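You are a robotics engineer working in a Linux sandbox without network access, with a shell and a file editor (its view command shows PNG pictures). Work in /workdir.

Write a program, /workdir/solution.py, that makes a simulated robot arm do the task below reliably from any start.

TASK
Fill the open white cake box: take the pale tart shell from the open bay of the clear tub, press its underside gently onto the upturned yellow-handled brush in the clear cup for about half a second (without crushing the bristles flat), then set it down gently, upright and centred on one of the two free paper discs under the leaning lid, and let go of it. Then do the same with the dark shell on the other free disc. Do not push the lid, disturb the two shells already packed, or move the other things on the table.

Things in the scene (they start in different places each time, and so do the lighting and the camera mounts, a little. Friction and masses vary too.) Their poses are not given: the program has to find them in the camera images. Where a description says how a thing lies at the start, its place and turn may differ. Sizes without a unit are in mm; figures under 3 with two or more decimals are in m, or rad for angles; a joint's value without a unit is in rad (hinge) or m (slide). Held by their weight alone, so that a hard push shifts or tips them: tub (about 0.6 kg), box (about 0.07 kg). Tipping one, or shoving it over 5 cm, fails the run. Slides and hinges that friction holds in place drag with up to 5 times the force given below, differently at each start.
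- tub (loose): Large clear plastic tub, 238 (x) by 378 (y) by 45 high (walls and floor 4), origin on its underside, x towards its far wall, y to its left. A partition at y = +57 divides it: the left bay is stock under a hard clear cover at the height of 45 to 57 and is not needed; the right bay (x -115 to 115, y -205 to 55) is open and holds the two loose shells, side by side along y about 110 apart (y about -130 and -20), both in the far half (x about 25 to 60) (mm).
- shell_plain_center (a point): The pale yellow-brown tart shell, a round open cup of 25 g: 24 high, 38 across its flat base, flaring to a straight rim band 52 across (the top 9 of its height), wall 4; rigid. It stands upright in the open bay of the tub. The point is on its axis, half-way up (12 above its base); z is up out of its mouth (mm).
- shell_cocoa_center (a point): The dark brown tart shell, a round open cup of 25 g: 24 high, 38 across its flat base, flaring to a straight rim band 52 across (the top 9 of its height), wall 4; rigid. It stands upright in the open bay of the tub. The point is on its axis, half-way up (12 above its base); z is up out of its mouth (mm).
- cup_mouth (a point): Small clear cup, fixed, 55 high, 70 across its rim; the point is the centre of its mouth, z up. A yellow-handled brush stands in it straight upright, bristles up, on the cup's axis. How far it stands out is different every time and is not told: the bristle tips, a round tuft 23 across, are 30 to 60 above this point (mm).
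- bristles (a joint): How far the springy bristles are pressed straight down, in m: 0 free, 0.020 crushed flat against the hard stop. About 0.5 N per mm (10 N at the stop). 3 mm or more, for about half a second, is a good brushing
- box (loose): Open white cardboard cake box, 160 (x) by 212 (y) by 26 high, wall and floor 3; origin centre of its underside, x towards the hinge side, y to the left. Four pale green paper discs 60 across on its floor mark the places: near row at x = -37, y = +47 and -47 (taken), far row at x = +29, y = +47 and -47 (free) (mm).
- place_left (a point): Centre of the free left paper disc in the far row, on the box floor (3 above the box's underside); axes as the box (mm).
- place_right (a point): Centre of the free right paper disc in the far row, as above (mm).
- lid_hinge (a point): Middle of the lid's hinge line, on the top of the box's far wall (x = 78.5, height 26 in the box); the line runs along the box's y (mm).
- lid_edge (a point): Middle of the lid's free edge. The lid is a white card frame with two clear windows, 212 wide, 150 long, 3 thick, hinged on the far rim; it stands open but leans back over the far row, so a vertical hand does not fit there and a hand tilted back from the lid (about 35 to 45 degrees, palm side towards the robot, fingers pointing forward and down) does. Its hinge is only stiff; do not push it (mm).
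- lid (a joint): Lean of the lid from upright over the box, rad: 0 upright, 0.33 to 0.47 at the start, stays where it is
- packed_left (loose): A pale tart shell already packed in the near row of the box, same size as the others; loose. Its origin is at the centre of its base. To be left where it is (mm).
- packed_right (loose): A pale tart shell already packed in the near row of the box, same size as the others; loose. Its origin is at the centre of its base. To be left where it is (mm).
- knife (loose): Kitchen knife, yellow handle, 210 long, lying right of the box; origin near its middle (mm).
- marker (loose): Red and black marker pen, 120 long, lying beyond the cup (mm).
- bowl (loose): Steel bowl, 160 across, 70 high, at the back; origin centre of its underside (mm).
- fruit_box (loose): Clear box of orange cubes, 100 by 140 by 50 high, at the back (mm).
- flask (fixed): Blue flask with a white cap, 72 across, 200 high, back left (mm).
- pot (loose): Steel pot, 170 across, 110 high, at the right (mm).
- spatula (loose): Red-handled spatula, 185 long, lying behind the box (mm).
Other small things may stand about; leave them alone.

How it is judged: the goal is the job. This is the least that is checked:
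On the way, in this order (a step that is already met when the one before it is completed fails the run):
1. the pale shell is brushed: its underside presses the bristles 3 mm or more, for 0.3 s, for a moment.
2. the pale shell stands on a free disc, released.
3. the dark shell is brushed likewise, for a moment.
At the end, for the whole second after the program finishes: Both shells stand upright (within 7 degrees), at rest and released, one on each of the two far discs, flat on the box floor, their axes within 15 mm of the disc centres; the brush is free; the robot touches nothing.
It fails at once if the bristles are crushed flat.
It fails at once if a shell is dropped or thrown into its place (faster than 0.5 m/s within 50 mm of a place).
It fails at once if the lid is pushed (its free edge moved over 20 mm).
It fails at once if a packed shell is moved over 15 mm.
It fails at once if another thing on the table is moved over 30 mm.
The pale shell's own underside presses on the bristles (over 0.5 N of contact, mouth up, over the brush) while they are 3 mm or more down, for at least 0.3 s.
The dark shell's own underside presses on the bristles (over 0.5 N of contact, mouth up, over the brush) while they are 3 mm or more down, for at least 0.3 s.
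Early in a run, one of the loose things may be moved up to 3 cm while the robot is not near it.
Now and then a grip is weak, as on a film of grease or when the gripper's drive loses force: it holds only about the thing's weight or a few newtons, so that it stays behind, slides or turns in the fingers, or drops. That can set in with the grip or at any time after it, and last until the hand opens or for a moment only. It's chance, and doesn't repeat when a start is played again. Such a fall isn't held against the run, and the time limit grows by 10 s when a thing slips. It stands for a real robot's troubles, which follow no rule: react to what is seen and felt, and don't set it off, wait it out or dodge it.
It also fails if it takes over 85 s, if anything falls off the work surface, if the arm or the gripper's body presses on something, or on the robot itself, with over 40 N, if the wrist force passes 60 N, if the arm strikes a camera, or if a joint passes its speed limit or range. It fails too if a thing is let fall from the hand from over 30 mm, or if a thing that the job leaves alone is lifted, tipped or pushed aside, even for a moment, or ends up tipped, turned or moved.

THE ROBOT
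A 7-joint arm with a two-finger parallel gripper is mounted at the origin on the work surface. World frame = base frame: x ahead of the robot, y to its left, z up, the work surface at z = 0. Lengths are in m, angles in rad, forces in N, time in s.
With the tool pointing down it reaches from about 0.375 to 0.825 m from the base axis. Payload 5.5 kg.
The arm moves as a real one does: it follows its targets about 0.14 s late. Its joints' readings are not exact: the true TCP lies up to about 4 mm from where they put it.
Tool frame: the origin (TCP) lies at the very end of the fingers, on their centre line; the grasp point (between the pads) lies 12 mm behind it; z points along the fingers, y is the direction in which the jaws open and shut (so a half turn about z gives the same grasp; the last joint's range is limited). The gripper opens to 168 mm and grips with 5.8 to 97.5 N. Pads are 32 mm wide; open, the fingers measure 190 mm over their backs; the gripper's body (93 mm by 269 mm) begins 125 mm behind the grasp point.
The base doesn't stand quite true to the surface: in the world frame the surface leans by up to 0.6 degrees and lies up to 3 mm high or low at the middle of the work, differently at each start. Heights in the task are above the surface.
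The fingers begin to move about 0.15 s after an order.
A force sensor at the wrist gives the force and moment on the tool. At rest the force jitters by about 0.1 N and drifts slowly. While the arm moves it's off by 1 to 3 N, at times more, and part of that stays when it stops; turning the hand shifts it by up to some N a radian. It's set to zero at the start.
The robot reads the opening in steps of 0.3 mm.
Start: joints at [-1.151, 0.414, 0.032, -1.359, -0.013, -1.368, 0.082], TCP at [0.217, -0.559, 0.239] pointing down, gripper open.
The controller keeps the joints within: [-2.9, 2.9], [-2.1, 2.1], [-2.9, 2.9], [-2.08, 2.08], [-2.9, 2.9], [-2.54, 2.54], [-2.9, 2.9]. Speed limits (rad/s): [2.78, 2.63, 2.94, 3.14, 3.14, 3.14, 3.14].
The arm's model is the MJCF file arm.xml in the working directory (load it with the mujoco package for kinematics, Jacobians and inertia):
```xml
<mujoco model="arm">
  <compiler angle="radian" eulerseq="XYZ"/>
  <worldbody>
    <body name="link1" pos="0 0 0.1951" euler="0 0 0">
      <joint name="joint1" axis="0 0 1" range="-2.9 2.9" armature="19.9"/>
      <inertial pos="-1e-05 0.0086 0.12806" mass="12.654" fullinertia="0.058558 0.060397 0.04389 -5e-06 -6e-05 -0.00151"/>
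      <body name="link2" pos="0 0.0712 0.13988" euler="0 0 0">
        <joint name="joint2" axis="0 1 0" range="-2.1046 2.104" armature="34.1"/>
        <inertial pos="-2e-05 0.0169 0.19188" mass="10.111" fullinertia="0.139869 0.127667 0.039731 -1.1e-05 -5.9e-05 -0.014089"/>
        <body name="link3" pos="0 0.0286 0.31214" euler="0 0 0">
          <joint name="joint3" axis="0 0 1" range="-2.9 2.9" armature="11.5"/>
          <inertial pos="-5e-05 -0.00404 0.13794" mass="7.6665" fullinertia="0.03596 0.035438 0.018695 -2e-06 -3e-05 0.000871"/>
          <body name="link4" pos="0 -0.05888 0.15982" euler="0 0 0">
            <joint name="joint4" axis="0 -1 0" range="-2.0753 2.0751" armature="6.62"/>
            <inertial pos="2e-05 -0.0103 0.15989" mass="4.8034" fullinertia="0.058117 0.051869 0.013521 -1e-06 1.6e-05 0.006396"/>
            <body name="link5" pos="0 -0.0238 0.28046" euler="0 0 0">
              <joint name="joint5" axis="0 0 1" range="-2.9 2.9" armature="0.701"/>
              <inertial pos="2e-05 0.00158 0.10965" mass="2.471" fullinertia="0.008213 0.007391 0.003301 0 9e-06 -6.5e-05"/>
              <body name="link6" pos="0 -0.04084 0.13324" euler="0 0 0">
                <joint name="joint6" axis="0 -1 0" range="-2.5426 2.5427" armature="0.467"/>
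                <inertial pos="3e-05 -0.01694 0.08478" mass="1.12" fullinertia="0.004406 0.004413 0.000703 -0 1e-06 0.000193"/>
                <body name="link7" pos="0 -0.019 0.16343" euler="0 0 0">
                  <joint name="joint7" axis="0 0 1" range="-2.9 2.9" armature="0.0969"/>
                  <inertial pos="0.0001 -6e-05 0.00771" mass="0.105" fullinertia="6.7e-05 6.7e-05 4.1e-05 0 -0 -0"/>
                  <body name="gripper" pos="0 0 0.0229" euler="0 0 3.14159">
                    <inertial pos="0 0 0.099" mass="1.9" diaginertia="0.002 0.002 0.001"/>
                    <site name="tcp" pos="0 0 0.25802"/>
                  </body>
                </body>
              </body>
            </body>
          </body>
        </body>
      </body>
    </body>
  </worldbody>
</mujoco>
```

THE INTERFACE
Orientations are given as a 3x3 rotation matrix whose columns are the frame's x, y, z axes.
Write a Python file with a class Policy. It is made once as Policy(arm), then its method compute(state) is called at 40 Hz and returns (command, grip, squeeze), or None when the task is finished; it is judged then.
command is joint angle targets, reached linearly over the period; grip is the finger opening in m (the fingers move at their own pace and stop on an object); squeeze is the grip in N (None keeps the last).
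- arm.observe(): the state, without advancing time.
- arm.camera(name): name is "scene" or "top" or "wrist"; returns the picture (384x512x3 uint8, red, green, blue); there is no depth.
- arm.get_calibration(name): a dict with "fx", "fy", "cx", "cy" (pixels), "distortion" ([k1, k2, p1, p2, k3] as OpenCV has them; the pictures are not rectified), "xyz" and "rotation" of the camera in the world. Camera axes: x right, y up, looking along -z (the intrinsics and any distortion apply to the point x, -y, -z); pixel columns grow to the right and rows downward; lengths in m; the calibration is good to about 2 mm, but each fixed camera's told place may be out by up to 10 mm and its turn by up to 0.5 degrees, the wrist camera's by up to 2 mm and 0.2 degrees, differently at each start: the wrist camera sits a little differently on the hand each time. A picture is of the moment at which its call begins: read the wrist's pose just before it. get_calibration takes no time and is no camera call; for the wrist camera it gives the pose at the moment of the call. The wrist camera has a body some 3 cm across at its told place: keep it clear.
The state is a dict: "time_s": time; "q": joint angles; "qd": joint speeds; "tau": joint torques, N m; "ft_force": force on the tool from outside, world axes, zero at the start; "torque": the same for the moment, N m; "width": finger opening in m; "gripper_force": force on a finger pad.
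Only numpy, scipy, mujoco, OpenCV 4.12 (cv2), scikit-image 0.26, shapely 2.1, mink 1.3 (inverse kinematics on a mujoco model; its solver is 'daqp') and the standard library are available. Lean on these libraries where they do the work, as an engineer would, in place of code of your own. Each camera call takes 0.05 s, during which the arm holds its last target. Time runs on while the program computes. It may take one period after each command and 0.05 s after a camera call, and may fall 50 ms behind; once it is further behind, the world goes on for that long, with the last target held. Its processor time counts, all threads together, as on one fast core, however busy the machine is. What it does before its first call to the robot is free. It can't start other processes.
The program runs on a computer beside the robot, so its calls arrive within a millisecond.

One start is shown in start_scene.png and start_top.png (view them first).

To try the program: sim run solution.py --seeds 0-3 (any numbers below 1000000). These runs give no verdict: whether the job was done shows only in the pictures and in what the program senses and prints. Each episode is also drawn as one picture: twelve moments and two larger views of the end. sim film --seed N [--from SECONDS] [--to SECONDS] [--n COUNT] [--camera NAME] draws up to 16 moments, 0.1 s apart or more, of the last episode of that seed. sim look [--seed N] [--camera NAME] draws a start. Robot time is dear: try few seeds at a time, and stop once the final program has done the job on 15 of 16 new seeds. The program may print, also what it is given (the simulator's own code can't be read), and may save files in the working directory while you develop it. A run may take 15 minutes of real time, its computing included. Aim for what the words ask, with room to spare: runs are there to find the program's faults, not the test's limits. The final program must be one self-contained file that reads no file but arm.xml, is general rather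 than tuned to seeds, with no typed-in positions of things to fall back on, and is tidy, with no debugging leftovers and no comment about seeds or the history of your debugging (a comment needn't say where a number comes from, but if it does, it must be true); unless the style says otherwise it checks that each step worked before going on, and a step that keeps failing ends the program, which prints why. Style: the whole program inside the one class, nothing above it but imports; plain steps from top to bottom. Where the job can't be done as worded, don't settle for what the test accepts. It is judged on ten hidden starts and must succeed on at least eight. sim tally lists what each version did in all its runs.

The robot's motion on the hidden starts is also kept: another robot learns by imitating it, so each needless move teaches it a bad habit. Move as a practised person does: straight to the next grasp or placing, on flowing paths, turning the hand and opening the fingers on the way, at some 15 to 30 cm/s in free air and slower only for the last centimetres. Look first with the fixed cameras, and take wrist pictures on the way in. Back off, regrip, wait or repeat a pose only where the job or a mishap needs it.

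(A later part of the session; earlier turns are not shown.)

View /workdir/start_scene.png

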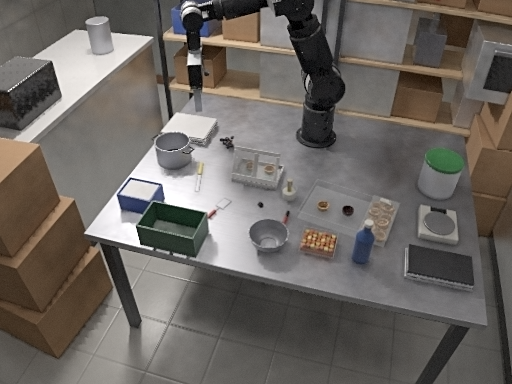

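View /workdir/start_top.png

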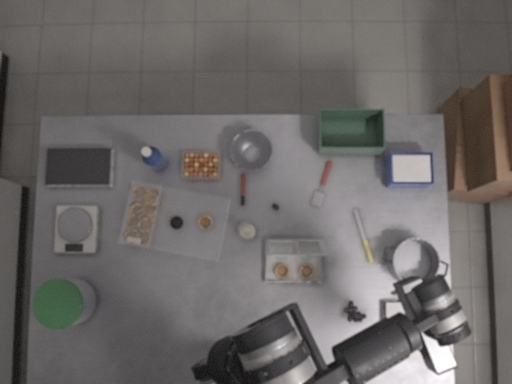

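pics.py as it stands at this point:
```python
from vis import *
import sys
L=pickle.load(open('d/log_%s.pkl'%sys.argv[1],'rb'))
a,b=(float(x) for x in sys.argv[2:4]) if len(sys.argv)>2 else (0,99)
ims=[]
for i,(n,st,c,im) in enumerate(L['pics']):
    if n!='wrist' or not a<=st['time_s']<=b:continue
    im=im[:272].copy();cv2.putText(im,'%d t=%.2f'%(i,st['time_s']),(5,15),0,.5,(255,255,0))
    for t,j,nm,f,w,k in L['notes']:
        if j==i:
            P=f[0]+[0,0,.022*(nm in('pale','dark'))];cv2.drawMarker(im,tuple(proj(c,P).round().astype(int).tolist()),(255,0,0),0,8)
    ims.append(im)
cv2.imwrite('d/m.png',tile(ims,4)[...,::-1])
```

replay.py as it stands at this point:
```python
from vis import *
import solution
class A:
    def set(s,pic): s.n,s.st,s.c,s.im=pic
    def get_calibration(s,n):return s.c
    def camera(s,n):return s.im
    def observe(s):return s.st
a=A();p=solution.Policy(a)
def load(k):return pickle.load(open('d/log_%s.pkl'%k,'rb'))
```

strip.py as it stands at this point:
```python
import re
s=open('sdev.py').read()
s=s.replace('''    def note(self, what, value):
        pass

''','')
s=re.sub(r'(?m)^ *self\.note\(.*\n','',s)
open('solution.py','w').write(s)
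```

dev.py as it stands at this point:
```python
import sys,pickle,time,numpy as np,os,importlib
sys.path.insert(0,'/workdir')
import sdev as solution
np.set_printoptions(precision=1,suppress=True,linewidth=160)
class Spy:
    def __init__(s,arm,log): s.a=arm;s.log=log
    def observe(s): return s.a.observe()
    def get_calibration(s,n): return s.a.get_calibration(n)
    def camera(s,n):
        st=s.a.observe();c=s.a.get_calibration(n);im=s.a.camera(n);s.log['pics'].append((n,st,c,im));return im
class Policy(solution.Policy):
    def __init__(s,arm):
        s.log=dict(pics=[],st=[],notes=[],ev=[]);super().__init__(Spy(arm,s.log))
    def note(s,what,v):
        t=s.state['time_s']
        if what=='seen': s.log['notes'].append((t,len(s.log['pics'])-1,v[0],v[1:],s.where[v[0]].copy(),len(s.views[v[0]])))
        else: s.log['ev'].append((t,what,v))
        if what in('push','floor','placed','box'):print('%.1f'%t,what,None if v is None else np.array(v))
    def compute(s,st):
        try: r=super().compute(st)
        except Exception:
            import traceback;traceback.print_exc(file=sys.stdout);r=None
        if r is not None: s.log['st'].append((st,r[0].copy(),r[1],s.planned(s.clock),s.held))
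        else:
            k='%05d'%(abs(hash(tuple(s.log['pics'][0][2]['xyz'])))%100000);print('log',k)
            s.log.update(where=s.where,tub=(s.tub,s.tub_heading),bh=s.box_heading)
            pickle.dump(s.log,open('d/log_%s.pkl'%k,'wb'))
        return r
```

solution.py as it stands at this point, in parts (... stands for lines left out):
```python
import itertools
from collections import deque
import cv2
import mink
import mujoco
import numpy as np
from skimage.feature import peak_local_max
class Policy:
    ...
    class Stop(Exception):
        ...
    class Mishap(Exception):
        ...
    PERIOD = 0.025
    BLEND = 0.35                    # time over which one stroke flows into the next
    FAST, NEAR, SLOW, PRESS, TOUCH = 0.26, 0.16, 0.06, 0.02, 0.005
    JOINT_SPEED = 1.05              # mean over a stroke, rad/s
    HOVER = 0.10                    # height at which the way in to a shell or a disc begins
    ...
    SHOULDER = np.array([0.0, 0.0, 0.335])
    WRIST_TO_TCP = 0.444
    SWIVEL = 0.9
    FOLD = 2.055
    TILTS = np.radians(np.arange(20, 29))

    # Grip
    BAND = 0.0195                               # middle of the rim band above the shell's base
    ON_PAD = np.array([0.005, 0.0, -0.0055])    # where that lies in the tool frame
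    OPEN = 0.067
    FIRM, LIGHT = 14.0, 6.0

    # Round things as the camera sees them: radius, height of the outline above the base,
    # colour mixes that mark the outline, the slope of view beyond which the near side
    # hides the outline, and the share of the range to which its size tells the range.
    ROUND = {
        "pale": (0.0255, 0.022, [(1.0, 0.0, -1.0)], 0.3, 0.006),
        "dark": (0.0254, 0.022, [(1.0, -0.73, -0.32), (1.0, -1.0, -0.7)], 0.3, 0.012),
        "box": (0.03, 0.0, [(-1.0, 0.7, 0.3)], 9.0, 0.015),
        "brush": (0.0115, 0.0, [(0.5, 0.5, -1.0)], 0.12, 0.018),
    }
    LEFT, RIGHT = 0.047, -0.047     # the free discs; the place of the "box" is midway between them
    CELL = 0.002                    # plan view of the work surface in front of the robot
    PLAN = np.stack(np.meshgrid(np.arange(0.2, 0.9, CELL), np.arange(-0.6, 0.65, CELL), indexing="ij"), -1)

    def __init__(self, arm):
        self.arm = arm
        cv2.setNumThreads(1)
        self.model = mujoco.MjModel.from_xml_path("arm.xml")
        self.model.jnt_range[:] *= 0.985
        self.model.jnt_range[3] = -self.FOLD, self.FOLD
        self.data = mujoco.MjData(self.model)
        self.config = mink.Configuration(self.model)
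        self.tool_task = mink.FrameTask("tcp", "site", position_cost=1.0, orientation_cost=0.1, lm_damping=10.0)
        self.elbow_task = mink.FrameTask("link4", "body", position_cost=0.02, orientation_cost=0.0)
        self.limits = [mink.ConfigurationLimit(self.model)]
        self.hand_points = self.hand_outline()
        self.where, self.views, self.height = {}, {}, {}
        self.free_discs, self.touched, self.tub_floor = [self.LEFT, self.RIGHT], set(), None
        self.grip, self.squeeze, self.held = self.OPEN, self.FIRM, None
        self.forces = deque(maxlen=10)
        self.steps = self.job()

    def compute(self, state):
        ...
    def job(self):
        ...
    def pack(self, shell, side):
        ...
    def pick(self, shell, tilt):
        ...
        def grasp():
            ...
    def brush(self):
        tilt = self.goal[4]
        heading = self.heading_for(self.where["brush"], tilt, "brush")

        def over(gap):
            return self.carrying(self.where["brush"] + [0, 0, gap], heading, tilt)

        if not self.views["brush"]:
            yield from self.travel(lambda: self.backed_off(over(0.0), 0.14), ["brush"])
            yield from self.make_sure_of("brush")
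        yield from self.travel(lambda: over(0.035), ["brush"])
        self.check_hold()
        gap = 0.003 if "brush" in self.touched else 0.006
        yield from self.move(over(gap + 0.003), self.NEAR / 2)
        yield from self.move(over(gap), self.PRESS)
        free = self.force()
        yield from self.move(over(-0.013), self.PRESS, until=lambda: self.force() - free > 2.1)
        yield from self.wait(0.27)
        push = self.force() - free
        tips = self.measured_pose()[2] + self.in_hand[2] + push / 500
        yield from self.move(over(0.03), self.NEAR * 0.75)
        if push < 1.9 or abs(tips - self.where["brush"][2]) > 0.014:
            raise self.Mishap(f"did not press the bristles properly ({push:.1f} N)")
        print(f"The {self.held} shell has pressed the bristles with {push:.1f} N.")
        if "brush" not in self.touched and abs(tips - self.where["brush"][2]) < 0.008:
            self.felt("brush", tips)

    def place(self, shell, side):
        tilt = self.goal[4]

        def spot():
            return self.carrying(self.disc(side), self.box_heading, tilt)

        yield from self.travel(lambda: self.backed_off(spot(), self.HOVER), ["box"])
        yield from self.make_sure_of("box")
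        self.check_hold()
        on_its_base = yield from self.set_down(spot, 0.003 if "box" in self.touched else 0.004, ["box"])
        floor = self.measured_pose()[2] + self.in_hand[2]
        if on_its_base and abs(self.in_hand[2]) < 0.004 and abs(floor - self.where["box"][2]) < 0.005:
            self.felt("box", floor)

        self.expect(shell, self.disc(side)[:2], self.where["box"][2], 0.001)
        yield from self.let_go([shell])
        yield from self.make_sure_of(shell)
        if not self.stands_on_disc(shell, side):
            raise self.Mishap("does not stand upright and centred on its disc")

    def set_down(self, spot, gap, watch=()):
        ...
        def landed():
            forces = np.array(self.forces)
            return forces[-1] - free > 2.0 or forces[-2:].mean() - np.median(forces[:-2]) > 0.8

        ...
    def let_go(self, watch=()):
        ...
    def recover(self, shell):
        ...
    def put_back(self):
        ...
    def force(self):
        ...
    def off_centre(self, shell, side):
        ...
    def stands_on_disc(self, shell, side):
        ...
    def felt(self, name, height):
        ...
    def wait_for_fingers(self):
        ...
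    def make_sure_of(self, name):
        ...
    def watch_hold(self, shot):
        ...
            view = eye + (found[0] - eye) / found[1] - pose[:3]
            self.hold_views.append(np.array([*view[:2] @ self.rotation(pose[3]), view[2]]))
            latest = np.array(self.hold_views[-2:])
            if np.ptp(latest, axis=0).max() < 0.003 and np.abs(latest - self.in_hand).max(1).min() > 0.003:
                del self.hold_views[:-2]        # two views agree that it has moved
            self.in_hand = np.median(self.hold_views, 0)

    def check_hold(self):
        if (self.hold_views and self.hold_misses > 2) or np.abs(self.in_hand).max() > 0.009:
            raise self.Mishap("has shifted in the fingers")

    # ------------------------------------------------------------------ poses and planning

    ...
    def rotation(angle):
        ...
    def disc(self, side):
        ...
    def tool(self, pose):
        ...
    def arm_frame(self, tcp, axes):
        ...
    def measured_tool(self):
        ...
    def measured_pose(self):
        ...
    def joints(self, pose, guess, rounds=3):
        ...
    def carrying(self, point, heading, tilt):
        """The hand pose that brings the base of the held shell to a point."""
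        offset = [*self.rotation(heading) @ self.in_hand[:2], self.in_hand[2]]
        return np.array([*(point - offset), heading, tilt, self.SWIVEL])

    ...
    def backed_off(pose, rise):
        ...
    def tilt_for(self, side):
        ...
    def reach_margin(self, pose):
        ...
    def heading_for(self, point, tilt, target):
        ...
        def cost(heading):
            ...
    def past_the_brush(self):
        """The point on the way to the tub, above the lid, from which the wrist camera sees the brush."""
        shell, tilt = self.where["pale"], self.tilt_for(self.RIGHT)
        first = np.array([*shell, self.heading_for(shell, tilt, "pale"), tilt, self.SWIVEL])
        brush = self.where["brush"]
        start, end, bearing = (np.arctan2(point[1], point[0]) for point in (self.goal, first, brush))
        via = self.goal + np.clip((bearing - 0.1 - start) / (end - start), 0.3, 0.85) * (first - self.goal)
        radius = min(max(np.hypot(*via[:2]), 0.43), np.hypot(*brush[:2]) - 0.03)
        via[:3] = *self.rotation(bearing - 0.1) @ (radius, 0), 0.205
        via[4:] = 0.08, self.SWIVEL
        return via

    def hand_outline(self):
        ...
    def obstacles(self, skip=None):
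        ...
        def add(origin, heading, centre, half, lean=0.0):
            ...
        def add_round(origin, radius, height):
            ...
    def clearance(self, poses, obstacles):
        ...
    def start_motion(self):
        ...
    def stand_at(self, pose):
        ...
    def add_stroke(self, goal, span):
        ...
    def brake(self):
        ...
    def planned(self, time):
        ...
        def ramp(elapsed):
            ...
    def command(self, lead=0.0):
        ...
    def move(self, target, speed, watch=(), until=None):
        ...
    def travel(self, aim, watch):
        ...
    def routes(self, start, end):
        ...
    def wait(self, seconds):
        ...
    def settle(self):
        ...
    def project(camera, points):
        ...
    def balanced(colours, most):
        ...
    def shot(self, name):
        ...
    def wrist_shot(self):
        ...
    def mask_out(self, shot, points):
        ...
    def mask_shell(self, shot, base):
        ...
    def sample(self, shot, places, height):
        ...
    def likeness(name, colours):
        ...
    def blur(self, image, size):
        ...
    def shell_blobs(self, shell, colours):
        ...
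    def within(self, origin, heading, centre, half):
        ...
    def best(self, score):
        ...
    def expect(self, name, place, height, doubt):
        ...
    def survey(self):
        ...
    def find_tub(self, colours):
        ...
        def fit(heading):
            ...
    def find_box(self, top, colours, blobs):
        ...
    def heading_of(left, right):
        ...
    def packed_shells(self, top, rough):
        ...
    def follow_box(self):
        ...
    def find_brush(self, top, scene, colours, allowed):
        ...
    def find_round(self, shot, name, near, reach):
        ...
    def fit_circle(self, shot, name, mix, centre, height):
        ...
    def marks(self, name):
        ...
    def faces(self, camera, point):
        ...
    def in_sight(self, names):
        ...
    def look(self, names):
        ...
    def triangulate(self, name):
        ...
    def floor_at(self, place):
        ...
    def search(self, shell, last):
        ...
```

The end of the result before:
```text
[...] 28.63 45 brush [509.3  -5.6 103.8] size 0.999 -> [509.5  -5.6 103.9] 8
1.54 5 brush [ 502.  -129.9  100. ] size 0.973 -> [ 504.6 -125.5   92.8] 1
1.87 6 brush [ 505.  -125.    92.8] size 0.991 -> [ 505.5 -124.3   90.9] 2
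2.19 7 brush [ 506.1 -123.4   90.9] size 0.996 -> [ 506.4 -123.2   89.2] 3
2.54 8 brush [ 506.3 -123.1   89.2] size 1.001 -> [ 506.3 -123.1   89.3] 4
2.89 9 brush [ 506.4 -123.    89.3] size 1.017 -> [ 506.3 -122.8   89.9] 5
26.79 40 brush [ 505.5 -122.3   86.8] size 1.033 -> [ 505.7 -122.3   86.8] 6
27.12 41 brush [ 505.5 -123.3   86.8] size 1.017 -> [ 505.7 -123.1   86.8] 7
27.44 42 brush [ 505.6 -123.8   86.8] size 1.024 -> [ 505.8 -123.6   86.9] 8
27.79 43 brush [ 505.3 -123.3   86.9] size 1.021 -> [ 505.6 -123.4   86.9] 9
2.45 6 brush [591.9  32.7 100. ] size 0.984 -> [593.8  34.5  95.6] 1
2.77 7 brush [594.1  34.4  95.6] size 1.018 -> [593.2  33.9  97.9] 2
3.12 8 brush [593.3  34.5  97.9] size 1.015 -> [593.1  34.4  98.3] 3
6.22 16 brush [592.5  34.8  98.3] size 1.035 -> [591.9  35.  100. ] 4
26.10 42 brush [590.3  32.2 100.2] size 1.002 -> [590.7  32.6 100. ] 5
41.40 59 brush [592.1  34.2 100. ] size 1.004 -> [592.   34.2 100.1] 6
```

```bash
cd /workdir && python pics.py 21226 0.8 5.5; cp d/m.png d/m1.png; python pics.py 45573 1.2 6.5
```

View /workdir/d/m1.png

View /workdir/d/m.png

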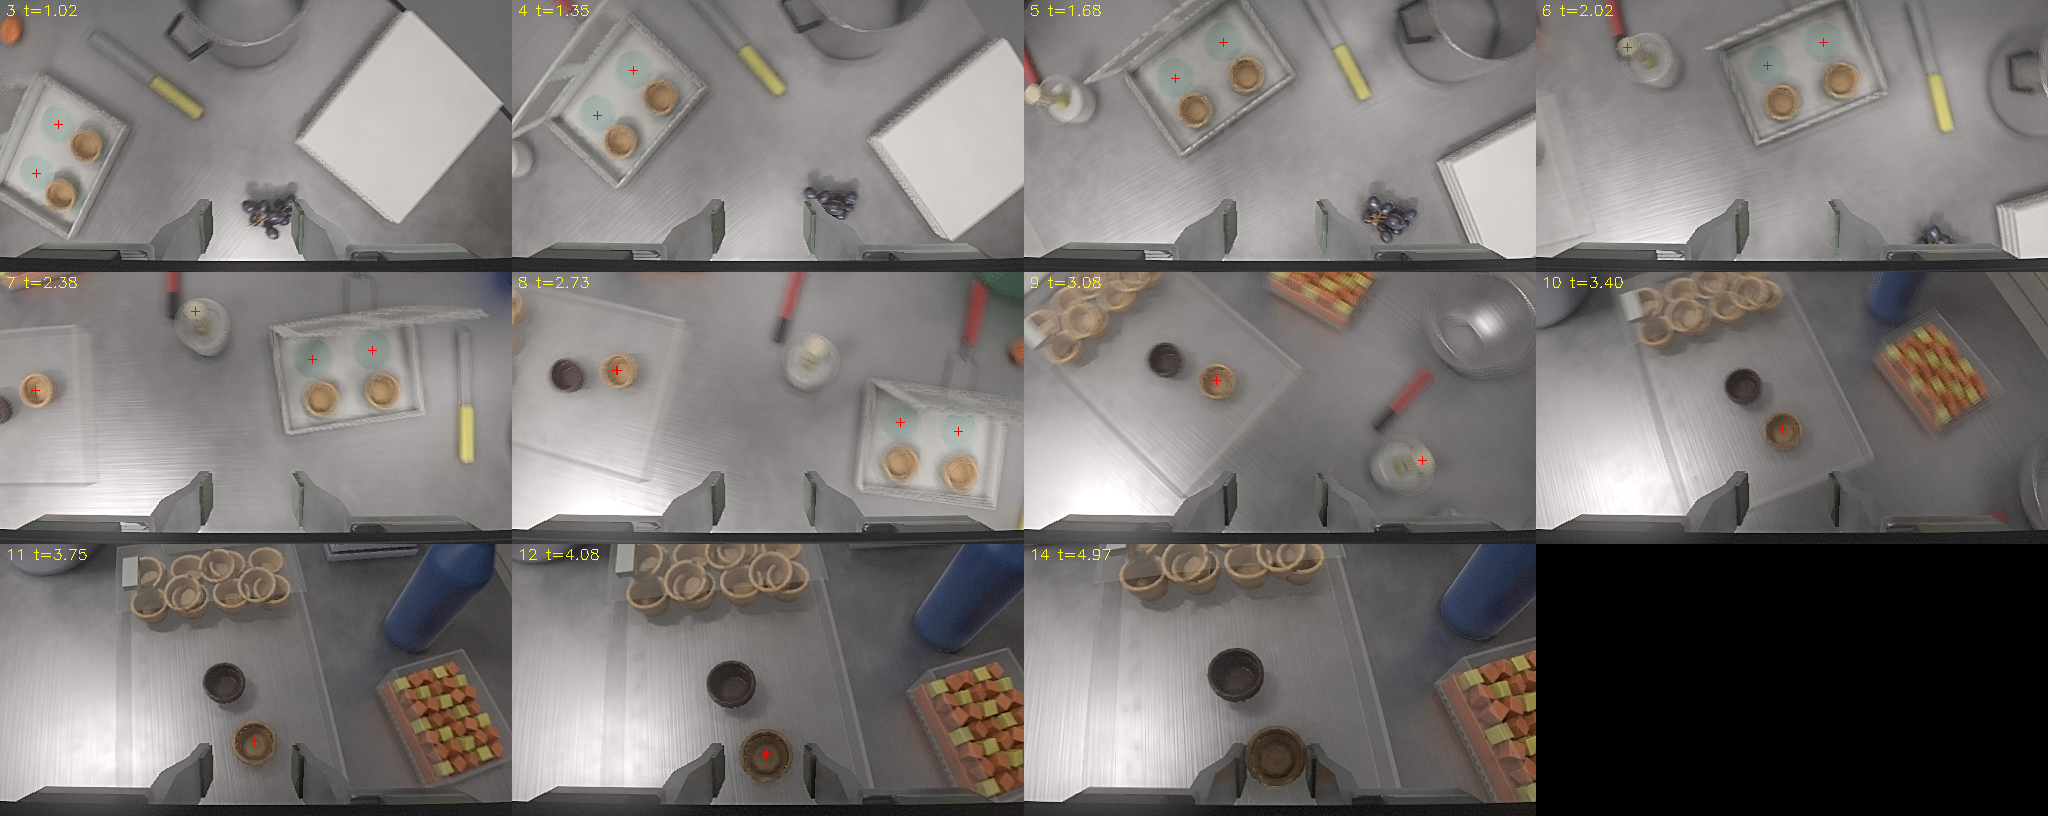

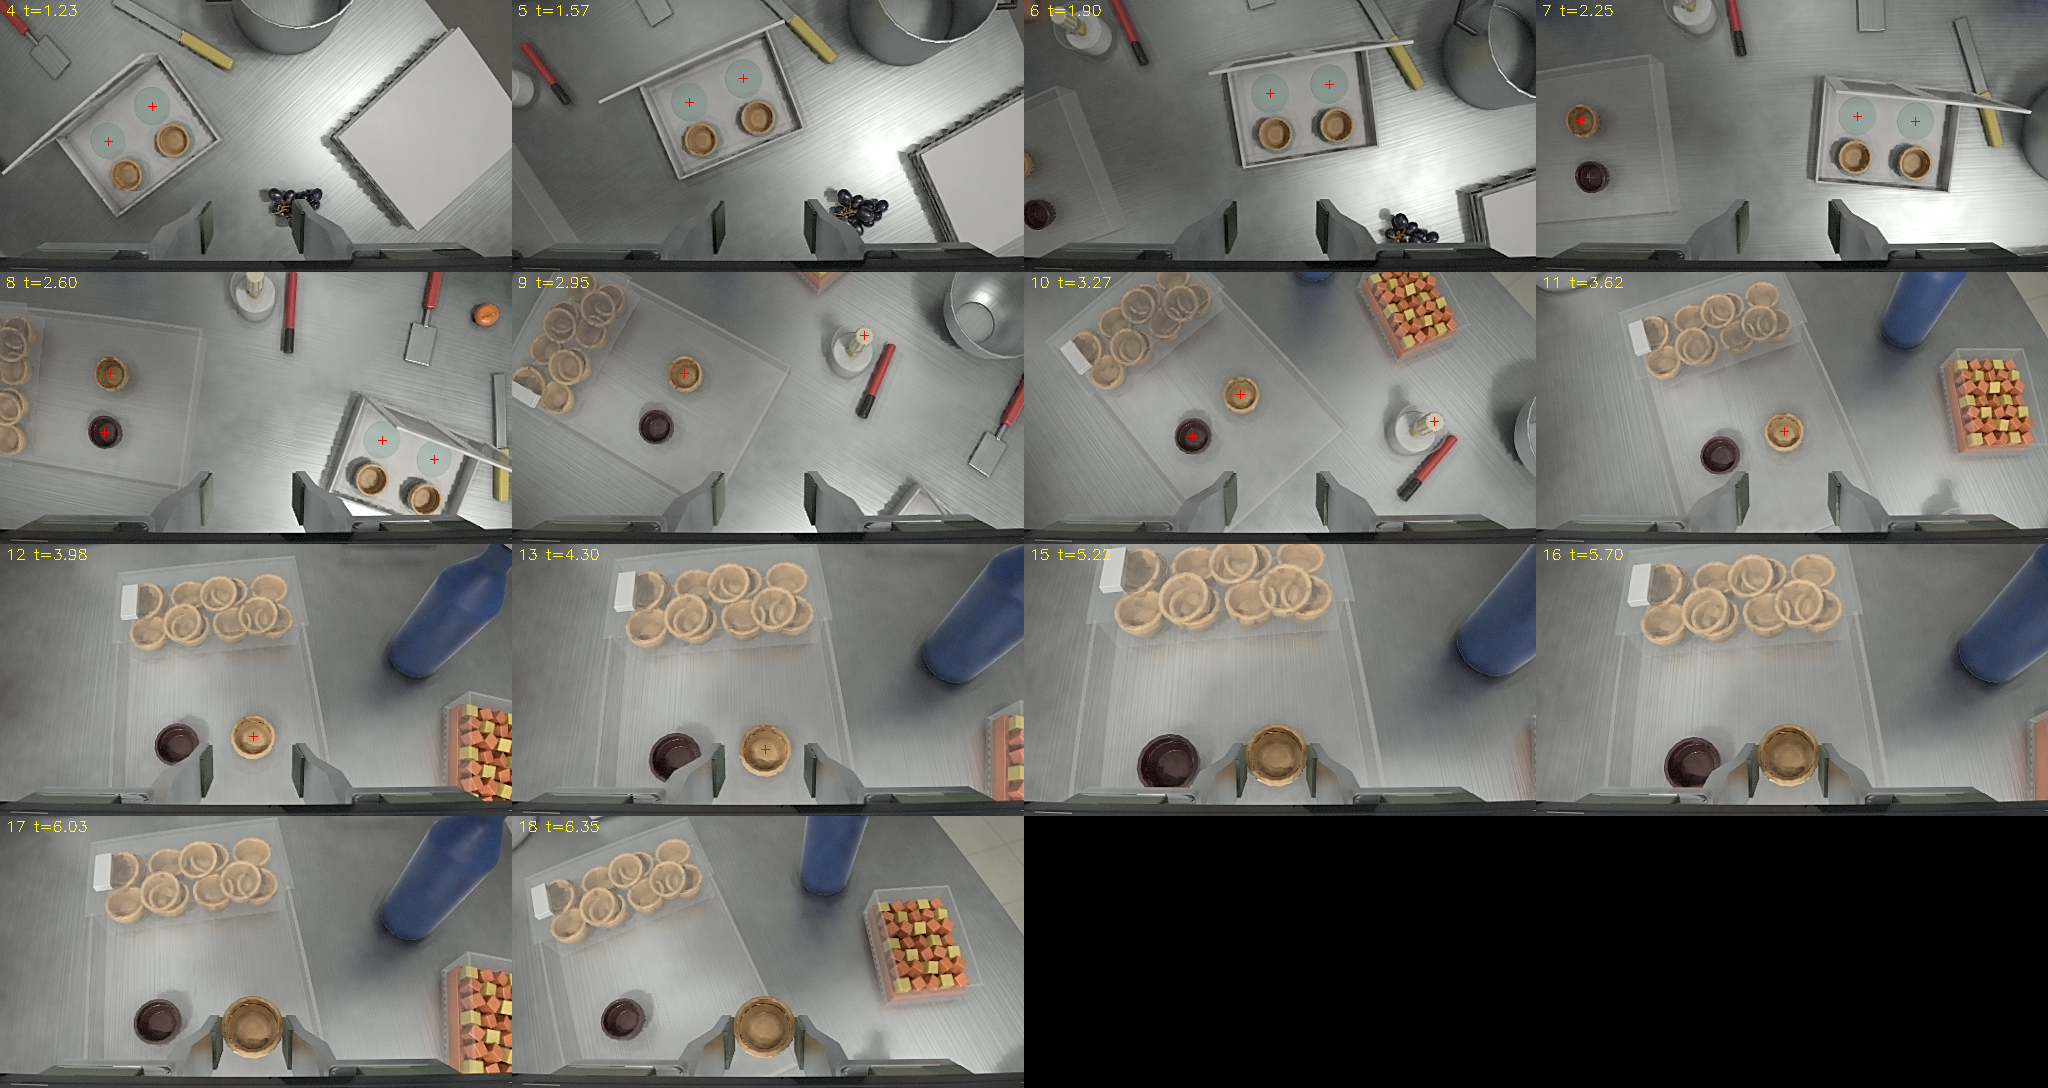

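```bash
cd /workdir && cat > bz.py <<'E'
from replay import *
import os
np.set_printoptions(precision=1,suppress=True,linewidth=200)
for f in sorted(glob.glob('d/log_*'),key=os.path.getmtime)[4:]:
    L=pickle.load(open(f,'rb'))
    pu=[(t,v) for t,w,v in L['ev'] if w=='push']
    tt=pu[0][0] if pu else 99
    tips=[v[1]+v[0]*2-1 for t,v in pu if v[0]>2.5]
    N=[n for n in L['notes'] if n[2]=='brush' and n[0]<tt]
    E=np.array([L['pics'][n[1]][2]['xyz'] for n in N]);P=np.array([n[3][0] for n in N]);S=np.array([n[3][1] for n in N])
    R=P-E;sl=R[:,:2]/R[:,2:];zs=E[:,2]+R[:,2]/S
    A_=np.zeros((len(N),2,3));A_[:,0,0]=A_[:,1,1]=1;A_[:,:,2]=-sl;b=P[:,:2]-sl*P[:,2:]
    x,res=np.linalg.lstsq(A_.reshape(-1,3),b.ravel(),rcond=None)[:2]
    im=L['pics'][N[0][1]][3];g=cv2.cvtColor(im[:190],7).astype('f')
    print(f[6:11],'tips',np.round(tips[:1],1),'est %.1f'%(N[-1][4][2]*1e3),'tri',x*1e3,'res %.1f'%(np.sqrt(res.sum()/len(N))*1e3),'size z',zs*1e3,'sharp %.1f'%np.abs(cv2.Laplacian(cv2.GaussianBlur(g,(0,0),1),-1)).mean())
E
python bz.py
```

```text
25896 tips [92.] est 92.0 tri [463.  -67.1  93. ] res 0.6 size z [ 90.7 100.4  87.4  87.2] sharp 2.4
91492 tips [96.4] est 100.4 tri [649.2  94.4  95.4] res 0.1 size z [104.4 102.1] sharp 2.2
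35914 tips [104.] est 105.5 tri [ 495.9 -114.8  104.2] res 0.8 size z [108.4 109.5 110.4 107.2 111.3] sharp 2.4
17012 tips [111.3] est 114.5 tri [456.6 -98.9 112.8] res 0.2 size z [124.4 120.6 114.2] sharp 2.6
82924 tips [108.3] est 111.8 tri [500.4 -59.7 113.9] res 0.4 size z [ 99.7 110.  114.9 108.7] sharp 2.4
80792 tips [94.1] est 99.5 tri [ 580.3 -128.4   96.4] res 0.9 size z [104.2 105.6 114.5 106.2 112. ] sharp 2.1
74340 tips [109.] est 114.1 tri [613.3 -64.5 110.9] res 0.2 size z [117.8 120.8 126.8] sharp 1.6
79089 tips [94.3] est 98.6 tri [504.9 -82.5  96.4] res 1.4 size z [106.9 109.7 100.5  92.4 106.6] sharp 1.9
84454 tips [107.4] est 112.4 tri [516.8 -28.4 110.7] res 0.1 size z [115.1 114.  118.  117.1] sharp 2.9
60213 tips [97.] est 98.7 tri [ 572.4 -134.4   99.8] res 0.3 size z [101.1 102.2  97.1  95.4  91.6  92.6] sharp 2.4
80182 tips [98.5] est 103.1 tri [577.1 -74.  100.4] res 0.5 size z [100.1 104.1 107.7 107.5 102.7] sharp 2.5
24801 tips [92.9] est 96.7 tri [641.2 -65.   96.4] res 0.2 size z [ 97.4 104.5  96.2  96.5  94.9] sharp 2.5
51697 tips [95.3] est 93.9 tri [449.6 -94.5  96.9] res 0.9 size z [95.1 79.8 92.4 85.5] sharp 1.6
56825 tips [102.7] est 104.0 tri [474.6 -90.2 106.3] res 0.5 size z [107.  106.2  98.3] sharp 2.3
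88011 tips [107.4] est 109.9 tri [465.5 -13.1 109.6] res 0.8 size z [107.2 121.6 112.7 106.1] sharp 1.9
17108 tips [104.3] est 104.2 tri [510.8  -5.1 102.7] res 0.4 size z [106.9 102.3  95.3 111.1 112.3] sharp 2.3
41704 tips [84.8] est 89.4 tri [568.9 -37.9  89.7] res 0.3 size z [83.5 87.2 93.6 90.6 88.5] sharp 2.6
48119 tips [77.7] est 82.1 tri [428.5  -2.5  85.3] res 0.7 size z [67.3 82.6 71.  78.2] sharp 2.6
69720 tips [105.6] est 107.3 tri [492.7 -48.4 108.7] res 0.2 size z [109.1 110.9 113.4  99.5] sharp 2.4
11734 tips [86.4] est 89.9 tri [ 506.3 -123.1   88.7] res 0.2 size z [89.6 89.5 89.5 89.6 94.9] sharp 2.8
19985 tips [101.2] est 100.0 tri [593.8  34.3  96. ] res 0.2 size z [ 94.  102.1 103.  106.9] sharp 2.5
94505 tips [84.7] est 87.5 tri [446.8 -92.9  89. ] res 0.3 size z [88.9 97.4 83.1 79.7] sharp 3.0
45573 tips [] est 92.3 tri [656.1 -30.3  90.2] res 0.1 size z [89.7 93.7] sharp 1.9
21226 tips [] est 109.8 tri [598.4 -56.8  99.1] res 1.0 size z [125.6 126.5 142. ] sharp 1.2
```

```bash
cd /workdir && python - <<'E'
s=open('sdev.py').read()
def rep(a,b):
    global s
    assert s.count(a)==1,(s.count(a),a)
    s=s.replace(a,b)
i=s.index('        gap = 0.003 if "brush" in self.touched');j=s.index('    def place(')
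s=s[:i]+'''        yield from self.move(over(0.005 if "brush" in self.touched else 0.008), self.NEAR / 2)

        # The sensor's zero wanders as the arm moves, so the force is judged against its recent median.
        for depth in (0.015, 0.027):
            yield from self.move(over(-depth), self.PRESS, until=lambda: self.force() - np.median(self.forces) > 2.1)
            free = np.median(self.forces)
            yield from self.wait(0.27)
            push = self.force() - free
            if push > self.GOOD_PUSH or self.rides_up():
                break
        self.note("push", (push, 1e3 * self.measured_pose()[2], 1e3 * self.where["brush"][2]))
        tips = self.measured_pose()[2] + self.in_hand[2] + push / self.BRISTLES
        yield from self.move(over(0.03), self.NEAR * 0.75)
        if push <= self.GOOD_PUSH:
            raise self.Mishap(f"did not press the bristles properly ({push:.1f} N)")
        print(f"The {self.held} shell has pressed the bristles with {push:.1f} N.")
        if "brush" not in self.touched:
            self.felt("brush", tips)

'''+s[j:]
rep('''    FIRM, LIGHT = 14.0, 6.0
''','''    FIRM, LIGHT = 14.0, 6.0

    # Brush
    BRISTLES = 500.0                # N/m
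    GOOD_PUSH = 2.3
''')
rep('deque(maxlen=10)','deque(maxlen=24)')
rep('np.median(forces[:-2]) > 0.8','np.median(forces[-10:-2]) > 0.8')
rep('''    def check_hold(self):''','''    def rides_up(self):
        """Whether the shell has been pushed up between the fingers."""
        before = self.in_hand[2]
        self.look([])
        return self.hold_views and self.hold_views[-1][2] - before > 0.005

    def check_hold(self):''')
rep('0.12, 0.018)','0.12, 0.07)')
rep('''        radius = min(max(np.hypot(*via[:2]), 0.43), np.hypot(*brush[:2]) - 0.03)
''','''        reach = np.hypot(*brush[:2])
        radius = np.clip(max(np.hypot(*via[:2]), 0.43), reach - 0.13, reach - 0.03)
''')
rep('''        """The hand pose that brings the base of the held shell to a point."""
        offset = [*self.rotation(heading) @ self.in_hand[:2], self.in_hand[2]]
''','''        """The hand pose that brings the shell's base to a point, or the fingertips if they are lower."""
        offset = [*self.rotation(heading) @ self.in_hand[:2], min(self.in_hand[2], 0.004)]
''')
open('sdev.py','w').write(s)
E
python strip.py
cat > bz2.py <<'E'
from replay import *
import os
np.set_printoptions(precision=1,suppress=True,linewidth=200)
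e=[]
for f in sorted(glob.glob('d/log_*'),key=os.path.getmtime)[4:]:
    L=pickle.load(open(f,'rb'))
    pu=[(t,v) for t,w,v in L['ev'] if w=='push']
    tt=pu[0][0] if pu else 99
    tips=[v[1]+v[0]*2-1 for t,v in pu if v[0]>2.5]
    N=[n for n in L['notes'] if n[2]=='brush' and n[0]<tt]
    p.expect('brush',[0,0],.1,.015)
    for n in N:p.views['brush'].append((L['pics'][n[1]][2]['xyz'],*n[3]));p.triangulate('brush')
    T=np.array([s[0]['time_s'] for s in L['st']]);F=np.array([s[0]['ft_force'][2] for s in L['st']]);Z=np.array([s[3][2] for s in L['st']])
    out=[]
    for t,v in pu:
        i=np.searchsorted(T,t);k=i
        while Z[k]<v[2]/1e3+.02 :k-=1
        st=np.array([F[j-2:j+1].mean()-np.median(F[j-23:j+1]) for j in range(k,i)])
        out.append((st[:-19].max().round(1),st[:-19].min().round(1),st.max().round(1)))
    print(f[6:11],np.round(tips[:1],1),p.where['brush']*1e3,len(p.views['brush']),np.array(out).tolist())
    if tips:e.append(p.where['brush'][2]*1e3-tips[0])
print(np.mean(e),np.std(e),min(e),max(e))
E
python bz2.py; python mock.py | grep -E '^[0-9]|Stop' | cut -c1-150
```

```text
Traceback (most recent call last):
  File "/workdir/bz2.py", line 1, in <module>
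    from replay import *
  File "/workdir/replay.py", line 1, in <module>
    from vis import *
  File "/workdir/vis.py", line 1, in <module>
    from kin import *
  File "/workdir/kin.py", line 1, in <module>
    import mujoco, numpy as np, pickle, glob
  File "/workdir/bz2.py", line 3, in <module>
    np.set_printoptions(precision=1,suppress=True,linewidth=200)
    ^^
NameError: name 'np' is not defined
Traceback (most recent call last):
  File "/workdir/mock.py", line 1, in <module>
    from vis import *
  File "/workdir/vis.py", line 1, in <module>
    from kin import *
  File "/workdir/kin.py", line 1, in <module>
    import mujoco, numpy as np, pickle, glob
  File "/workdir/bz2.py", line 1, in <module>
    from replay import *
  File "/workdir/replay.py", line 2, in <module>
    import solution
  File "/workdir/solution.py", line 5, in <module>
    import mink
```

```bash
cd /workdir && mv bz2.py brushz.py; rm -rf __pycache__; python brushz.py; python mock.py | grep -E '^[0-9]|Stop' | cut -c1-150
```

```text
25896 [92.] [463.5 -67.4  93.3] 4 [[1.0, -1.1, 2.7], [1.0, -1.5, 2.8]]
91492 [96.4] [648.1  94.2  97.2] 2 [[0.8, -1.1, 2.8], [1.3, -1.8, 2.5]]
35914 [104.] [ 496.8 -114.7  103.9] 5 [[1.1, -0.8, 2.6], [0.8, -0.9, 2.7]]
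17012 [111.3] [456.8 -99.  112.3] 3 [[0.4, -1.0, 2.6], [1.0, -0.8, 2.8]]
82924 [108.3] [500.9 -59.8 113.1] 4 [[0.7, -0.9, 2.7], [1.4, -1.1, 2.7]]
80792 [94.1] [ 580.9 -128.2   96.5] 5 [[0.4, -1.4, 2.5], [0.6, -1.4, 2.7]]
74340 [109.] [613.3 -64.5 111.1] 3 [[0.3, -1.3, 2.6], [0.7, -1.4, 2.8]]
79089 [94.3] [506.2 -82.8  97.2] 5 [[0.9, -1.3, 2.7], [0.3, -1.4, 2.6]]
84454 [107.4] [517.  -28.4 110.3] 4 [[1.1, -1.5, 2.6], [0.4, -0.9, 2.5]]
60213 [97.] [ 572.8 -134.5   99.5] 6 [[1.1, -1.1, 2.8], [0.9, -1.4, 2.5]]
80182 [98.5] [576.6 -74.2 101.3] 5 [[1.1, -1.6, 2.8], [2.0, -0.9, 2.2]]
24801 [92.9] [641.3 -64.9  96.6] 5 [[1.2, -1.3, 2.6]]
51697 [95.3] [450.5 -95.1  97.3] 4 [[1.3, -0.9, 2.7], [1.6, -1.7, 2.6]]
56825 [102.7] [475.  -90.3 105.4] 3 [[0.7, -1.1, 3.1], [1.1, -1.4, 2.9]]
88011 [107.4] [466.5 -13.6 109.8] 4 [[2.0, -1.6, 2.6], [1.7, -1.1, 2.8]]
17108 [104.3] [510.4  -5.2 102.9] 5 [[1.2, -1.0, 2.7], [0.9, -0.7, 2.7], [1.0, -1.3, 3.0]]
41704 [84.8] [568.8 -37.9  89.5] 5 [[1.2, -1.8, 2.8], [0.8, -1.2, 2.9]]
48119 [77.7] [429.3  -2.4  85.2] 4 [[0.9, -1.0, 2.6], [1.4, -1.1, 2.9]]
69720 [105.6] [492.9 -48.5 108.2] 4 [[1.0, -1.7, 2.9], [1.2, -1.2, 2.6]]
11734 [86.4] [ 506.4 -123.    89.2] 5 [[1.0, -1.5, 1.5], [0.9, -1.5, 2.7], [1.7, -1.5, 2.6]]
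19985 [101.2] [593.2  34.4  96.9] 4 [[1.7, -1.4, 2.6], [0.5, -1.6, 2.6], [1.6, -1.3, 2.8]]
94505 [84.7] [446.8 -92.9  89.5] 4 [[0.7, -1.6, 2.7], [1.0, -0.8, 2.5]]
45573 [] [654.5 -29.8  93.1] 2 [[1.1, -1.4, 2.3]]
21226 [] [599.  -56.5  99.7] 3 []
2.3147921536004286 2.3277080557391234 -4.364951807710483 7.585009293169492
0 T25.3 [28, 83, 28, 30] v 1.79 j1 t1.0 err 1.0mm 2.4deg low 0.1 q4 -2.055 q6 -0.82 q7 -2.36 clr 9@10.2 cpu 0.42 0.106 []:18 []:18 [153]:18 [197]:17 [
1 T24.7 [28, 69, 28, 86] v 1.67 j1 t1.0 err 0.6mm 1.3deg low 0.1 q4 -2.055 q6 -1.09 q7 -2.35 clr 9@10.3 cpu 0.39 0.062 []:18 []:18 [153]:18 [157]:18 [
2 T24.7 [28, 22, 28, 36] v 1.59 j1 t0.9 err 0.1mm 0.1deg low 0.0 q4 -1.987 q6 -0.79 q7 -2.06 clr 9@21.4 cpu 0.34 0.033 []:18 []:18 []:18 [122]:18 []:1
3 T25.2 [28, 68, 28, 78] v 1.64 j1 t1.0 err 0.2mm 0.6deg low 0.0 q4 -2.055 q6 -1.19 q7 -2.26 clr 9@10.1 cpu 0.37 0.065 []:18 []:18 [153]:18 [157]:18 [
4 T24.7 [28, 13, 28, 106] v 1.65 j1 t0.9 err 0.1mm 0.1deg low 0.0 q4 -1.955 q6 -0.78 q7 -2.56 clr 9@21.4 cpu 0.38 0.038 []:18 []:18 []:18 [122]:18 []:
5 T26.0 [28, 68, 28, 104] v 1.65 j1 t1.0 err 0.1mm 0.1deg low 0.0 q4 -1.985 q6 -1.07 q7 -2.54 clr 9@10.3 cpu 0.30 0.040 []:18 []:18 [118]:18 []:18 []:
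6 T23.8 [28, 46, 23, 81] v 1.57 j1 t1.0 err 0.9mm 2.0deg low 0.1 q4 -2.055 q6 -1.04 q7 -2.39 clr 9@9.6 cpu 0.31 0.047 []:18 [137]:18 [200, 200]:18 [15
7 T23.9 [28, 65, 28, 72] v 1.56 j1 t1.0 err 0.1mm 0.1deg low 0.0 q4 -1.946 q6 -1.11 q7 -2.55 clr 9@9.6 cpu 0.34 0.032 []:18 [137]:18 [118]:18 []:18 []
8 T24.4 [28, 11, 28, 39] v 1.63 j1 t0.9 err 0.1mm 0.1deg low 0.0 q4 -1.947 q6 -0.78 q7 -2.16 clr 9@21.2 cpu 0.34 0.040 []:18 []:18 []:18 [122]:18 []:1
9 T24.8 [28, 65, 28, 78] v 1.62 j1 t0.9 err 0.1mm 0.1deg low 0.1 q4 -1.963 q6 -1.08 q7 -2.30 clr 9@21.5 cpu 0.36 0.035 []:18 []:18 []:18 [122]:18 []:1
10 T25.6 [28, 74, 28, 84] v 1.55 j1 t0.9 err 0.1mm 0.1deg low 0.1 q4 -1.997 q6 -1.19 q7 -2.60 clr 9@22.4 cpu 0.32 0.034 []:18 []:18 [118]:18 [122]:18 
11 T24.7 [28, 114, 26, 69] v 1.36 j1 t1.1 err 0.6mm 1.5deg low 0.1 q4 -2.055 q6 -0.80 q7 -2.80 clr 9@10.7 cpu 0.32 0.042 []:18 []:18 [153]:18 []:18 []
12 T25.5 [28, 19, 28, 102] v 1.61 j1 t0.9 err 0.1mm 0.1deg low 0.0 q4 -2.000 q6 -0.81 q7 -2.63 clr 9@10.0 cpu 0.26 0.025 []:18 []:18 [153]:18 [122]:18
13 T25.3 [28, 17, 28, 100] v 1.49 j1 t1.0 err 0.0mm 0.1deg low 0.0 q4 -1.967 q6 -0.78 q7 -2.44 clr 9@10.4 cpu 0.28 0.057 []:18 []:18 [118]:18 [122]:18
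14 T25.4 [28, 66, 28, 41] v 1.31 j7 t3.3 err 0.0mm 0.1deg low 0.1 q4 -2.041 q6 -0.91 q7 -2.40 clr 9@10.8 cpu 0.35 0.033 []:18 []:18 [118]:18 []:18 []:
15 T24.7 [28, 64, 28, 100] v 1.55 j1 t1.0 err 0.1mm 0.1deg low 0.0 q4 -1.934 q6 -1.04 q7 -2.65 clr 9@21.4 cpu 0.33 0.029 []:18 []:18 [118]:18 []:18 []
16 T24.2 [28, 45, 28, 77] v 1.50 j1 t1.1 err 0.1mm 0.1deg low 0.1 q4 -1.967 q6 -0.81 q7 -2.39 clr 9@21.0 cpu 0.34 0.032 []:18 []:18 [118]:18 []:18 []:
17 T22.5 [28, 30, 28, 20] v 1.68 j1 t0.9 err 0.1mm 0.1deg low 0.1 q4 -2.030 q6 -0.87 q7 -2.25 clr 9@19.3 cpu 0.35 0.042 []:18 []:18 []:18 [122]:18 []:
18 T25.6 [28, 19, 28, 19] v 1.36 j1 t0.9 err 0.0mm 0.1deg low 0.0 q4 -2.037 q6 -0.77 q7 -1.76 clr 9@10.6 cpu 0.32 0.033 []:18 []:18 [118]:18 []:18 []:
19 T23.5 [28, 13, 28, 66] v 1.58 j1 t0.9 err 0.1mm 0.1deg low 0.0 q4 -2.038 q6 -0.81 q7 -2.32 clr 9@20.2 cpu 0.30 0.035 []:18 []:18 [153]:18 [122]:18 
20 T22.9 [28, 15, 28, 23] v 1.61 j1 t1.0 err 0.1mm 0.1deg low 0.0 q4 -1.970 q6 -0.80 q7 -2.06 clr 9@9.2 cpu 0.30 0.028 []:18 []:18 []:18 [122]:18 []:1
21 T26.7 [28, 26, 28, 106] v 1.53 j1 t0.9 err 0.9mm 2.2deg low 0.1 q4 -2.055 q6 -0.81 q7 -2.53 clr 9@11.1 cpu 0.30 0.061 []:18 []:18 [200, 200]:18 [15
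22 T23.9 [28, 62, 28, 59] v 1.47 j1 t1.0 err 0.1mm 0.1deg low 0.0 q4 -1.996 q6 -0.97 q7 -2.45 clr 9@9.7 cpu 0.30 0.026 []:18 []:18 [118]:18 []:18 []:1
23 T24.1 [28, 7, 28, 14] v 1.54 j1 t0.9 err 0.2mm 0.4deg low 0.1 q4 -2.055 q6 -0.79 q7 -1.96 clr 9@9.5 cpu 0.26 0.041 []:18 []:18 [193]:18 [157]:18 []
24 T25.4 [28, 38, 27, 47] v 1.62 j1 t0.9 err 1.1mm 2.5deg low 0.1 q4 -2.055 q6 -1.06 q7 -2.05 clr 9@10.1 cpu 0.30 0.070 []:18 []:18 [153]:18 [197]:18 
25 T26.7 [28, 89, 28, 66] v 1.37 j1 t0.9 err 0.0mm 0.1deg low 0.1 q4 -2.041 q6 -1.18 q7 -2.57 clr 9@23.5 cpu 0.29 0.059 []:18 []:18 [193]:18 [197]:18 
26 T24.6 [28, 14, 28, 79] v 1.50 j1 t0.9 err 0.9mm 2.2deg low 0.0 q4 -2.055 q6 -0.77 q7 -2.29 clr 9@10.1 cpu 0.32 0.054 []:18 []:18 [153]:18 [122]:18 
27 T24.5 [28, 71, 28, 30] v 1.45 j1 t0.9 err 0.1mm 0.1deg low 0.1 q4 -2.005 q6 -1.00 q7 -2.49 clr 9@10.0 cpu 0.34 0.034 []:18 []:18 [118]:18 []:18 []:
```

```bash
cd /workdir && cat > stt.py <<'E'
from replay import *
import os
np.set_printoptions(precision=1,suppress=True,linewidth=200)
M=[]
for f in sorted(glob.glob('d/log_*'),key=os.path.getmtime)[8:]:
    L=pickle.load(open(f,'rb'))
    pu=[(t,v) for t,w,v in L['ev'] if w=='push']
    T=np.array([s[0]['time_s'] for s in L['st']]);F=np.array([s[0]['ft_force'][2] for s in L['st']]);Z=np.array([s[3][2] for s in L['st']])
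    for t,v in pu:
        i=np.searchsorted(T,t);k=i
        while Z[k]<v[2]/1e3+.022 :k-=1
        M.append([F[j-2:j+1].mean()-np.median(F[j-23:j+1]) if j<i-21 else np.nan for j in range(k,k+26)])
M=np.array(M);print(np.nanmax(M,0));print(np.nanmin(M,0))
E
python stt.py
```

```text
[ 2.1  2.   2.   1.9  1.3  1.4  1.1  0.8  0.6  0.3  0.1 -0.1 -0.2 -0.2 -0.5 -0.4 -0.4 -0.2 -0.1  0.   0.1  0.3  0.4  0.8  1.   0.6]
[-0.1 -0.2 -0.1  0.1 -0.1 -0.1 -0.4 -0.6 -0.7 -1.  -1.2 -1.4 -1.5 -1.6 -1.7 -1.8 -1.7 -1.6 -1.5 -1.4 -1.  -0.6 -0.3 -0.1 -0.1 -0.1]
```

```bash
cd /workdir && python - <<'E'
s=open('sdev.py').read()
a='''        yield from self.move(over(0.005 if "brush" in self.touched else 0.008), self.NEAR / 2)
'''
assert a in s
s=s.replace(a,'''        gap = 0.002 if "brush" in self.touched else 0.004
        yield from self.move(over(gap + 0.004), self.NEAR / 2)
        yield from self.move(over(gap), self.PRESS)
''')
open('sdev.py','w').write(s)
E
python strip.py; sim run dev.py --seeds 100-101; sim run dev.py --seeds 104-107
```

```text
seed 100: ran (27.77 s, 0.17 s of it while the program computed)
  peaks (forces smoothed over 0.04 s; joint_speed as a share of its limit): {'wrist_N': 7.96, 'joint_speed': 0.6}
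  printed:
    4.7 box [-0.1  0.1 -0.  -0.2]
    8.3 push [  4.   91.3 103.7]
    The pale shell has pressed the bristles with 4.0 N.
    13.2 floor [-0.3  3.3]
    14.2 placed [-0.8 -1.   0.5]
    The pale shell stands 1 mm from the centre of its disc.
    21.5 push [ 3.7 92.1 97.8]
    The dark shell has pressed the bristles with 3.7 N.
    25.0 floor [-0.5 -0.4]
    26.1 placed [ 1.  -0.2  0.1]
    The dark shell stands 1 mm from the centre of its disc.
    Both shells brushed and packed in 26.5 s.
    log 21226
seed 101: ran (27.99 s, 0.17 s of it while the program computed)
  peaks (forces smoothed over 0.04 s; joint_speed as a share of its limit): {'wrist_N': 8.96, 'joint_speed': 0.5}
  printed:
    5.1 box [ 0.4  1.4  1.3 -0.2]
    8.5 push [ 3.4 79.6 90.4]
    The pale shell has pressed the bristles with 3.4 N.
    13.2 floor [-2.  -0.2]
    14.3 placed [ 0.2 -0.4 -0.2]
    The pale shell stands 0 mm from the centre of its disc.
    21.0 push [ 3.8 79.8 85.8]
    The dark shell has pressed the bristles with 3.8 N.
    25.2 floor [-3.9 -1.8]
    26.3 placed [ 0.   0.2 -0. ]
    The dark shell stands 0 mm from the centre of its disc.
    Both shells brushed and packed in 26.7 s.
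    log 45573
seed 100 drawn, picture: /workdir/pics/film_69_100.png
seed 101 drawn, picture: /workdir/pics/film_69_101.png
2 run
seed 104: ran (30.85 s, 0.2 s of it while the program computed)
  peaks (forces smoothed over 0.04 s; joint_speed as a share of its limit): {'wrist_N': 7.64, 'joint_speed': 0.52}
  printed:
    5.0 box [0.4 0.9 1.  0.7]
    8.4 push [  3.6 105.7 112.2]
    The pale shell has pressed the bristles with 3.6 N.
    13.0 floor [-0.8  0.7]
    14.1 placed [ 0.  -0.4  0.1]
    The pale shell stands 0 mm from the centre of its disc.
    At 17.5 s the dark shell has slipped out of the fingers.
    24.3 push [  3.8 104.9 111.3]
    The dark shell has pressed the bristles with 3.8 N.
    28.1 floor [-0.2 -0.6]
    29.2 placed [ 1.8 -0.3  0. ]
    The dark shell stands 2 mm from the centre of its disc.
    Both shells brushed and packed in 29.6 s.
    log 76613
seed 105: ran (25.72 s, 0.2 s of it while the program computed)
  peaks (forces smoothed over 0.04 s; joint_speed as a share of its limit): {'wrist_N': 6.26, 'joint_speed': 0.66}
  printed:
    4.9 box [-0.   0.   0.1 -0.1]
    8.7 push [  3.6 102.2 109.8]
    The pale shell has pressed the bristles with 3.6 N.
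    12.5 floor [2.1 3.9]
    13.6 placed [-0.6 -0.3  0.6]
    The pale shell stands 1 mm from the centre of its disc.
    20.1 push [  3.8 102.7 108.1]
    The dark shell has pressed the bristles with 3.8 N.
    23.0 floor [3.3 2.5]
    24.1 placed [ 1.9 -0.5  0.1]
    The dark shell stands 2 mm from the centre of its disc.
    Both shells brushed and packed in 24.4 s.
    log 31022
seed 106: ran (27.39 s, 0.24 s of it while the program computed)
  peaks (forces smoothed over 0.04 s; joint_speed as a share of its limit): {'wrist_N': 6.28, 'joint_speed': 0.6}
  printed:
    4.9 box [-0.1  0.   0.2  0.3]
    8.6 push [  3.8 106.3 112.3]
    The pale shell has pressed the bristles with 3.8 N.
    13.1 floor [-2.6  0.1]
    14.1 placed [-0.9 -0.1  0.5]
    The pale shell stands 1 mm from the centre of its disc.
    21.1 push [  3.7 107.  110.8]
    The dark shell has pressed the bristles with 3.7 N.
    24.6 floor [-0.  -2.2]
    25.7 placed [ 1.5 -1.  -0.1]
    The dark shell stands 2 mm from the centre of its disc.
    Both shells brushed and packed in 26.0 s.
    log 92622
seed 107: ran (26.06 s, 0.21 s of it while the program computed)
  peaks (forces smoothed over 0.04 s; joint_speed as a share of its limit): {'wrist_N': 7.19, 'joint_speed': 0.67}
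  printed:
    4.6 box [ 0.2 -0.1 -0.1  0.1]
    7.9 push [  3.9 102.1 108.4]
    The pale shell has pressed the bristles with 3.9 N.
    12.0 floor [-0.8  1.5]
    13.1 placed [-0.3 -0.4  0.3]
    The pale shell stands 0 mm from the centre of its disc.
    19.7 push [  3.8 102.  108.2]
    The dark shell has pressed the bristles with 3.8 N.
    23.3 floor [-1.9 -0.5]
    24.4 placed [-0.1  0.2  0.1]
    The dark shell stands 0 mm from the centre of its disc.
    Both shells brushed and packed in 24.8 s.
    log 42325
seed 104 drawn, picture: /workdir/pics/film_73_104.png
seed 105 drawn, picture: /workdir/pics/film_73_105.png
seed 106 drawn, picture: /workdir/pics/film_73_106.png
seed 107 drawn, picture: /workdir/pics/film_73_107.png
4 run
```

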